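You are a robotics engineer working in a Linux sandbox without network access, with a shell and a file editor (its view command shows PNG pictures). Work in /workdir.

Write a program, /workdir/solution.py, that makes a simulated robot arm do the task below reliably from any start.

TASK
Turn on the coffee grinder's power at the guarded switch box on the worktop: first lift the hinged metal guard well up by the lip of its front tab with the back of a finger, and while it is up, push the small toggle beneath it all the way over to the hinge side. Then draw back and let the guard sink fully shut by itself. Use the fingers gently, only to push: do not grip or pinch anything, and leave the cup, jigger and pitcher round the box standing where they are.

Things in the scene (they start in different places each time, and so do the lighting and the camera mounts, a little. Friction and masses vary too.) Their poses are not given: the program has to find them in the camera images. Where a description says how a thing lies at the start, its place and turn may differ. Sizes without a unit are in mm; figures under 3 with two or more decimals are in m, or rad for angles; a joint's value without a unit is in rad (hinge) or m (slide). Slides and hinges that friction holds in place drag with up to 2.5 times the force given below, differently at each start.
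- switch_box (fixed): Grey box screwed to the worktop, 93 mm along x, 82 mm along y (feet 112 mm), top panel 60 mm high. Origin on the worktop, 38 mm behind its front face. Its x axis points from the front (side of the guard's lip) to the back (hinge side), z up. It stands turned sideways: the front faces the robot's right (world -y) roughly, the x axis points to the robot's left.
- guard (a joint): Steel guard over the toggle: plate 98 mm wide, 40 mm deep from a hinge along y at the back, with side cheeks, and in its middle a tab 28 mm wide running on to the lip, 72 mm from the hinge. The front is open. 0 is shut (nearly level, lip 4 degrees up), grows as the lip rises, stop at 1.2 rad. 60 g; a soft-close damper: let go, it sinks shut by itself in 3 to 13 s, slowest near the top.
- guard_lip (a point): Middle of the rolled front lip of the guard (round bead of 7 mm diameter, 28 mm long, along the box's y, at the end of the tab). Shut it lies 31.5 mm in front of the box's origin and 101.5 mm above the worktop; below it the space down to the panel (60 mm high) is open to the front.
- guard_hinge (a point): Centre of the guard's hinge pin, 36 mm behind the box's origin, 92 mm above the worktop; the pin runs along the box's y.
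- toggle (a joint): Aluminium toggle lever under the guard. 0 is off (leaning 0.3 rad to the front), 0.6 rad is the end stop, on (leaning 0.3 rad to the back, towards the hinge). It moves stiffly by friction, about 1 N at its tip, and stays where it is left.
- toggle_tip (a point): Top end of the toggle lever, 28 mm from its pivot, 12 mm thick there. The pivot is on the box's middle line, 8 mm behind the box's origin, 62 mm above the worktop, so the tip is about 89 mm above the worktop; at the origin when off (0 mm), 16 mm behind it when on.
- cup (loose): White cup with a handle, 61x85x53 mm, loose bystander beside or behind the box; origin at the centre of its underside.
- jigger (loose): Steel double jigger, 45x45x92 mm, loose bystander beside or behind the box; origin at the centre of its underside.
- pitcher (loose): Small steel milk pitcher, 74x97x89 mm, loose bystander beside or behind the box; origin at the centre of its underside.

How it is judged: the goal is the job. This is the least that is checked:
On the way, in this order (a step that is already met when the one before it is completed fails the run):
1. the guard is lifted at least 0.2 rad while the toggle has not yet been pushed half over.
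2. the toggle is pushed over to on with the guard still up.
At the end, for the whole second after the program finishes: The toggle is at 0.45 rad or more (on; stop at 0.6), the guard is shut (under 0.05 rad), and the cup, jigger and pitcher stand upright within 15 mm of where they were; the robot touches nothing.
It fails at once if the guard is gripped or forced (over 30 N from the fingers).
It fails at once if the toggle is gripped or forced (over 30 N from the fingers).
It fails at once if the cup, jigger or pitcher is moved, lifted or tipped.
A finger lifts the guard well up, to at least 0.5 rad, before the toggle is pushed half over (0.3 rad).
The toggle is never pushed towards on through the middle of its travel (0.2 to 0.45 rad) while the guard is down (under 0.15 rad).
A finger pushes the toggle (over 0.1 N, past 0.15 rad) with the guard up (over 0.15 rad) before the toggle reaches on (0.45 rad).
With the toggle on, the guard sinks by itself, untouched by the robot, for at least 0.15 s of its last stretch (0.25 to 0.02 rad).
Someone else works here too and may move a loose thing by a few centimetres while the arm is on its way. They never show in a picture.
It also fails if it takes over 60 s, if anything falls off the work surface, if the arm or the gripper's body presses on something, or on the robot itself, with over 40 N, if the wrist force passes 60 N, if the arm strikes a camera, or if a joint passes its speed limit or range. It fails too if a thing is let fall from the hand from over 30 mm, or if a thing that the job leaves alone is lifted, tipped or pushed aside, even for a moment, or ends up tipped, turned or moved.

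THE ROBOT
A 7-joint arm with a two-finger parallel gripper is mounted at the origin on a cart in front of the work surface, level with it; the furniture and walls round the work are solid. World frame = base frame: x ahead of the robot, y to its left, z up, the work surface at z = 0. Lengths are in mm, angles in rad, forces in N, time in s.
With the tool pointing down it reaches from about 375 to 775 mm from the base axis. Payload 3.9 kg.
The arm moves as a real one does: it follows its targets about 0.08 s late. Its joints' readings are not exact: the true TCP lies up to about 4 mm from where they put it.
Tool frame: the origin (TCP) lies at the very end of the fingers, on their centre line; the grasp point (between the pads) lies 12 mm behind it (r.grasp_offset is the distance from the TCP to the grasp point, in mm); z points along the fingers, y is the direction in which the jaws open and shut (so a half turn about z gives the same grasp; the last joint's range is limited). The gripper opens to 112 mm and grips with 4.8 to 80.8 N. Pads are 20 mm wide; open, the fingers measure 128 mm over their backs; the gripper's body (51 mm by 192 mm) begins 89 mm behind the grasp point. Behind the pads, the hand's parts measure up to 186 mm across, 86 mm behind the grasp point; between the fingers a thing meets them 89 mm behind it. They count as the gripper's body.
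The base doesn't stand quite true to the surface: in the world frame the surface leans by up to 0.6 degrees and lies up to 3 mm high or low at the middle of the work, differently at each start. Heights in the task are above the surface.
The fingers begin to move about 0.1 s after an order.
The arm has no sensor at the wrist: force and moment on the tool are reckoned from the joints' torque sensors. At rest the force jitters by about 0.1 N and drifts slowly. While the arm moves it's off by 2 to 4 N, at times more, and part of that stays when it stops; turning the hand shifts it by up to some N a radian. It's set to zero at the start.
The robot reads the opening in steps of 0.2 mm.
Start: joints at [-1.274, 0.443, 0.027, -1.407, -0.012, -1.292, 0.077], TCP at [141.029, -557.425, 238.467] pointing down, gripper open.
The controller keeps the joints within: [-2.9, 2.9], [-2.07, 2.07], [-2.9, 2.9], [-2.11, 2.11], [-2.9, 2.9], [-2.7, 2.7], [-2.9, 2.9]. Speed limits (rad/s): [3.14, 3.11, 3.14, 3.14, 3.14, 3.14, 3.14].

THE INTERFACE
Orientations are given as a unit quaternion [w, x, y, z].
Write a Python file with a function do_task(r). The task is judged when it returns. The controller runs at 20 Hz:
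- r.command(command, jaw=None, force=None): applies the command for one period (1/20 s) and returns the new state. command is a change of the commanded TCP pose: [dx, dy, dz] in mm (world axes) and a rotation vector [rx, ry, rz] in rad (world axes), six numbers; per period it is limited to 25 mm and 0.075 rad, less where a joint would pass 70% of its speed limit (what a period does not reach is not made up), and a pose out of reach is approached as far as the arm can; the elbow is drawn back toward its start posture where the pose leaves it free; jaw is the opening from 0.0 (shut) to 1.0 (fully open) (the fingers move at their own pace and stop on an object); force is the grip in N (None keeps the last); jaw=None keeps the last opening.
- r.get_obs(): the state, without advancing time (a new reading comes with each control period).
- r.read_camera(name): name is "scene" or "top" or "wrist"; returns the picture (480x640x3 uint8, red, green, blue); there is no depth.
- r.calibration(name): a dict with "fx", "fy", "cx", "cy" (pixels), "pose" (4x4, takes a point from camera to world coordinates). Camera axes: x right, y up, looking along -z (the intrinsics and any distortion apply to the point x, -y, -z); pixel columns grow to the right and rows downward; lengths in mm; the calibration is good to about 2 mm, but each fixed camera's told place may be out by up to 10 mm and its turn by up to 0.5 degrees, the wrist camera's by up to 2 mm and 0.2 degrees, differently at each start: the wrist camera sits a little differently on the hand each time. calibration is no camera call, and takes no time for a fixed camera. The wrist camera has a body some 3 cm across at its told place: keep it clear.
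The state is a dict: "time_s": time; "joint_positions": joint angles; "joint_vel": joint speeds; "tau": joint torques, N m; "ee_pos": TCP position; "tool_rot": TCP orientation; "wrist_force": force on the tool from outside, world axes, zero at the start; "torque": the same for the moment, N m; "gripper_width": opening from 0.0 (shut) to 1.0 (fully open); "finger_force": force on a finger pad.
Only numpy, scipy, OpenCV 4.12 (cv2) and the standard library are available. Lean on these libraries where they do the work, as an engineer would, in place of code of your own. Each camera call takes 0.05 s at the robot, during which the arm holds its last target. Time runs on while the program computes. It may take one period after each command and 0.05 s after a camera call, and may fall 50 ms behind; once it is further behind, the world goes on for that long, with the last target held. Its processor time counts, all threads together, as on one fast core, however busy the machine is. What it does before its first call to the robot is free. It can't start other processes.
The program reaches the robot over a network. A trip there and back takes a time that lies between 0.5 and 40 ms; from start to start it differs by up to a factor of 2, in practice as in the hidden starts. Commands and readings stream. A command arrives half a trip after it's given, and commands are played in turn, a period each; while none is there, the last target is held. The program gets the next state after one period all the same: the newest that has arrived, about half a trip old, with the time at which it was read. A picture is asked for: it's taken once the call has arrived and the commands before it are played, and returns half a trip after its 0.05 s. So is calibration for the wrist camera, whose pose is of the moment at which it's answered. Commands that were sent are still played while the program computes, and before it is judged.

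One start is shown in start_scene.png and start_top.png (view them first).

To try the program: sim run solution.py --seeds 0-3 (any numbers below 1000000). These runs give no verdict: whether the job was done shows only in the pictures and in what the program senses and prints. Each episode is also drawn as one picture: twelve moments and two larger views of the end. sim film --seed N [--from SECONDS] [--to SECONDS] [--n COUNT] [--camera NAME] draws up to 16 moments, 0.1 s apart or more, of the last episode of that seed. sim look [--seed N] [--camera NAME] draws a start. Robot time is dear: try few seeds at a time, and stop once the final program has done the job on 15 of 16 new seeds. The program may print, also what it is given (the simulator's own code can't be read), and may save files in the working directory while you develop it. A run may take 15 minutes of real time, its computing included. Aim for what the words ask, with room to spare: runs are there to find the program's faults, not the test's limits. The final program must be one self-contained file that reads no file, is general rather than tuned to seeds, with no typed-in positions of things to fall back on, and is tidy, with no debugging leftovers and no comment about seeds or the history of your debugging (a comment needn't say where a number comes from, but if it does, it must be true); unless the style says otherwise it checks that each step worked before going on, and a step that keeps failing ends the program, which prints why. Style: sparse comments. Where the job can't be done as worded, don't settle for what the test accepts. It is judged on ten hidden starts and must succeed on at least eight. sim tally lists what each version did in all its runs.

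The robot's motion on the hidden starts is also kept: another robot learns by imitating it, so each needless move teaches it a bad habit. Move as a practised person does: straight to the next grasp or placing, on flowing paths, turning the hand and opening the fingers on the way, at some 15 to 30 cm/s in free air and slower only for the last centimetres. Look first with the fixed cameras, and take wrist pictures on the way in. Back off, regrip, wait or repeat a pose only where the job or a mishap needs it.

View /workdir/start_scene.png

View /workdir/start_top.png

```bash
cd /workdir; ls -la; sim --help; sim run --help; sim look --help; sim film --help; nproc
```

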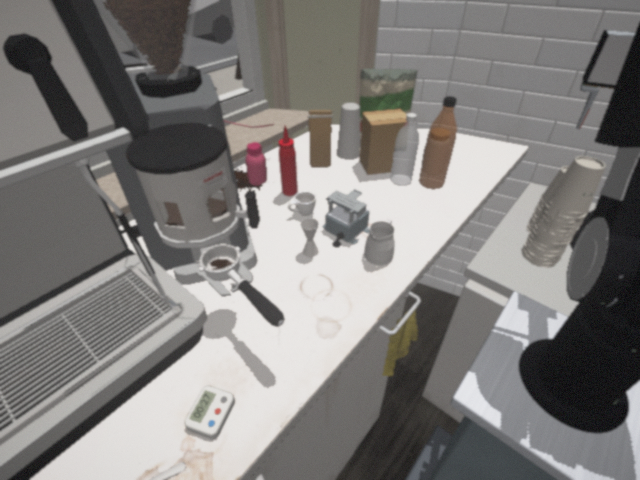

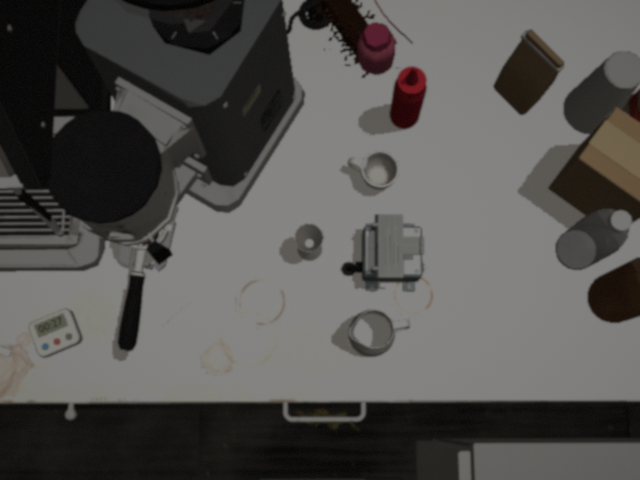

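```text
total 824
drwxr-xr-x  3 agent agent   4096 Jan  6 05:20 .
drwxr-xr-x 23 root  root    4096 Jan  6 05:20 ..
drwxr-xr-x  2 agent agent   4096 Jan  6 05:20 pics
-rw-r--r--  1 agent agent 485103 Jan  1  1970 start_scene.png
-rw-r--r--  1 agent agent 342654 Jan  1  1970 start_top.png
usage: sim [-h] {run,look,film,tally} ...

positional arguments:
  {run,look,film,tally}

options:
  -h, --help            show this help message and exit
usage: sim run [-h] [--seeds SEEDS] [--film] program

positional arguments:
  program

options:
  -h, --help     show this help message and exit
  --seeds SEEDS
  --film
usage: sim look [-h] [--seed SEED] [--camera CAMERA]

options:
  -h, --help       show this help message and exit
  --seed SEED
  --camera CAMERA
usage: sim film [-h] [--seed SEED] [--from START] [--to STOP] [--n N]
                [--camera CAMERA]

options:
  -h, --help       show this help message and exit
  --seed SEED
  --from START
  --to STOP
  --n N
  --camera CAMERA
4
```

```bash
cd /workdir; mkdir -p d; cat > probe.py <<'E'
import numpy as np, cv2, pickle, os, glob
def do_task(r):
    n=len(glob.glob('/workdir/d/s_*.pkl'))
    o=r.get_obs()
    D={'obs':o}
    for c in ['scene','top','wrist']:
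        D[c]=(r.read_camera(c),r.calibration(c))
        if n==0: print(c,D[c][1])
    if n==0: print(o, r.grasp_offset, dir(r))
    print(n)
    pickle.dump(D,open('/workdir/d/s_%d.pkl'%n,'wb'))
E
sim run probe.py --seeds 0; ls d pics
```

```text
seed 0: ran (1.57 s)
  peaks (forces smoothed over 0.04 s; joint_speed as a share of its limit): {'wrist_N': 0.04, 'joint_speed': 0.0}
  printed:
    scene {'fx': 359.88945178098464, 'fy': 359.88945178098464, 'cx': 320.86584589661663, 'cy': 234.40088998235498, 'pose': array([[-7.82196174e-01,  4.00046263e-01, -4.77631797e-01,
             1.35484487e+02],
           [-6.22587733e-01, -5.30839476e-01,  5.74973013e-01,
             4.99863082e+02],
           [-2.35300077e-02,  7.47109389e-01,  6.64284502e-01,
             6.40796655e+02],
           [ 0.00000000e+00,  0.00000000e+00,  0.00000000e+00,
             1.00000000e+00]])}
    top {'fx': 872.6229876386957, 'fy': 872.6229876386957, 'cx': 302.84006069252507, 'cy': 245.68721119529405, 'pose': array([[-2.67369413e-04,  9.81567762e-01, -1.91114253e-01,
             3.18357021e+02],
           [-9.99993987e-01, -9.23237267e-04, -3.34277597e-03,
             4.85153423e+01],
           [-3.45760492e-03,  1.91112210e-01,  9.81562106e-01,
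             1.38146419e+03],
           [ 0.00000000e+00,  0.00000000e+00,  0.00000000e+00,
             1.00000000e+00]])}
    wrist {'fx': 340.47116868040064, 'fy': 340.47116868040064, 'cx': 316.69652326762235, 'cy': 238.97156220018712, 'pose': array([[-9.69438007e-01,  2.38876218e-01,  5.59294465e-02,
             1.65132669e+02],
           [-2.45327428e-01, -9.41926305e-01, -2.29323548e-01,
            -6.26131380e+02],
           [-2.09852508e-03, -2.36035991e-01,  9.71742048e-01,
             4.27997971e+02],
           [ 0.00000000e+00,  0.00000000e+00,  0.00000000e+00,
             1.00000000e+00]])}
    {'time_s': 0.0, 'joint_positions': array([-1.27410708,  0.44351894,  0.02750254, -1.40802534, -0.01210105,
           -1.29163103,  0.07701815]), 'joint_vel': array([-0.00248074, -0.00131405, -0.00197217, -0.00071122,  0.00114293,
            0.00393711,  0.00072453]), 'tau': array([-8.67005745e-02, -3.27341664e+01, -1.49553535e+00,  1.30666355e+01,
           -7.16714543e-01,  2.74439442e-02,  1.33075902e-02]), 'ee_pos': array([ 140.99919644, -557.05786426,  237.83338198]), 'tool_rot': array([-4.62724979e-04,  7.89092584e-01, -6.14273868e-01, -5.42795470e-04]), 'wrist_force': array([0., 0., 0.]), 'torque': array([-0.00152784, -0.00098826, -0.00229811]), 'finger_force': 0.0, 'gripper_width': 0.9995896520963424} 11.5 ['MotionError', '__class__', '__delattr__', '__dict__', '__dir__', '__doc__', '__eq__', '__format__', '__ge__', '__getattribute__', '__getstate__', '__gt__', '__hash__', '__init__', '__init_subclass__', '__le__', '__lt__', '__module__', '__ne__', '__new__', '__reduce__', '__reduce_ex__', '__repr__', '__setattr__', '__sizeof__', '__str__', '__subclasshook__', '__weakref__', 'calibration', 'command', 'get_obs', 'grasp_offset', 'read_camera']
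    0
1 run
d:
s_0.pkl

pics:
```

```bash
cd /workdir; for s in 1 2 3 4 5; do sim look --seed $s --camera top; done; sim look --seed 1 --camera scene; sim look --seed 1 --camera wrist; ls pics; python3 -c "
import pickle,cv2,numpy as np
D=pickle.load(open('d/s_0.pkl','rb'))
a=np.hstack([D['top'][0],D['wrist'][0]]);cv2.imwrite('d/a.png',a[...,::-1])
"
```

View /workdir/d/a.png

```text
picture: /workdir/pics/look_1.png
picture: /workdir/pics/look_2.png
picture: /workdir/pics/look_3.png
picture: /workdir/pics/look_4.png
picture: /workdir/pics/look_5.png
picture: /workdir/pics/look_6.png
picture: /workdir/pics/look_7.png
look_1.png
look_2.png
look_3.png
look_4.png
look_5.png
look_6.png
look_7.png
```

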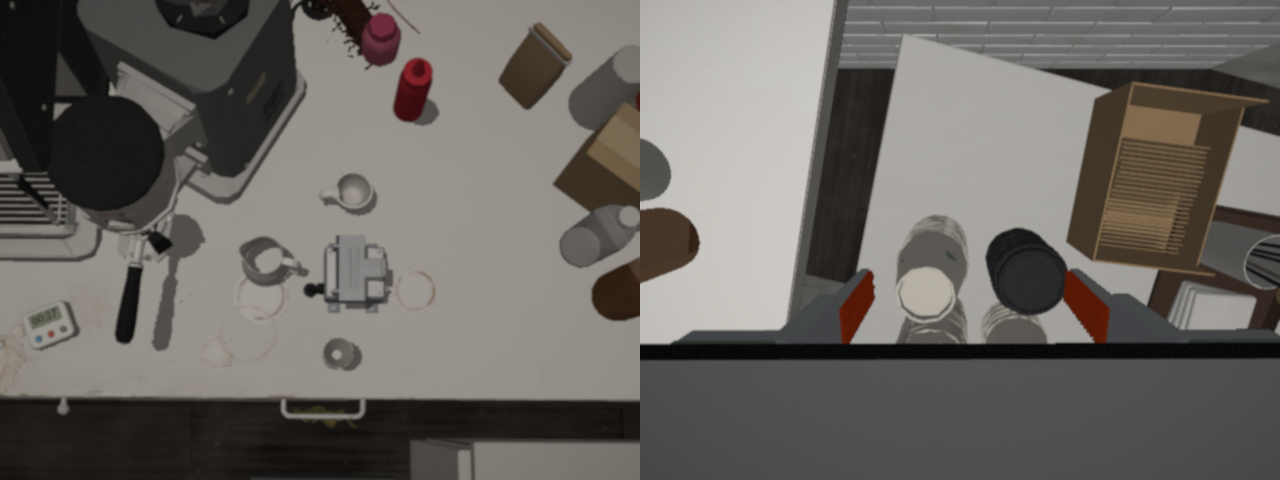

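```bash
cd /workdir; python3 -c "
import cv2,numpy as np
ims=[cv2.imread('pics/look_%d.png'%i) for i in range(1,8)]
print([i.shape for i in ims])
cv2.imwrite('d/a.png',np.vstack([np.hstack(ims[0:3]),np.hstack(ims[3:6])]))
ims=ims[:5]+[cv2.imread('start_top.png')]
c=[cv2.resize(i[170:370,270:470],None,fx=3,fy=3,interpolation=cv2.INTER_CUBIC) for i in ims]
cv2.imwrite('d/b.png',np.vstack([np.hstack(c[0:3]),np.hstack(c[3:6])]))
"
```

View /workdir/d/a.png

View /workdir/d/b.png

```text
[(480, 640, 3), (480, 640, 3), (480, 640, 3), (480, 640, 3), (480, 640, 3), (480, 640, 3), (480, 640, 3)]
```

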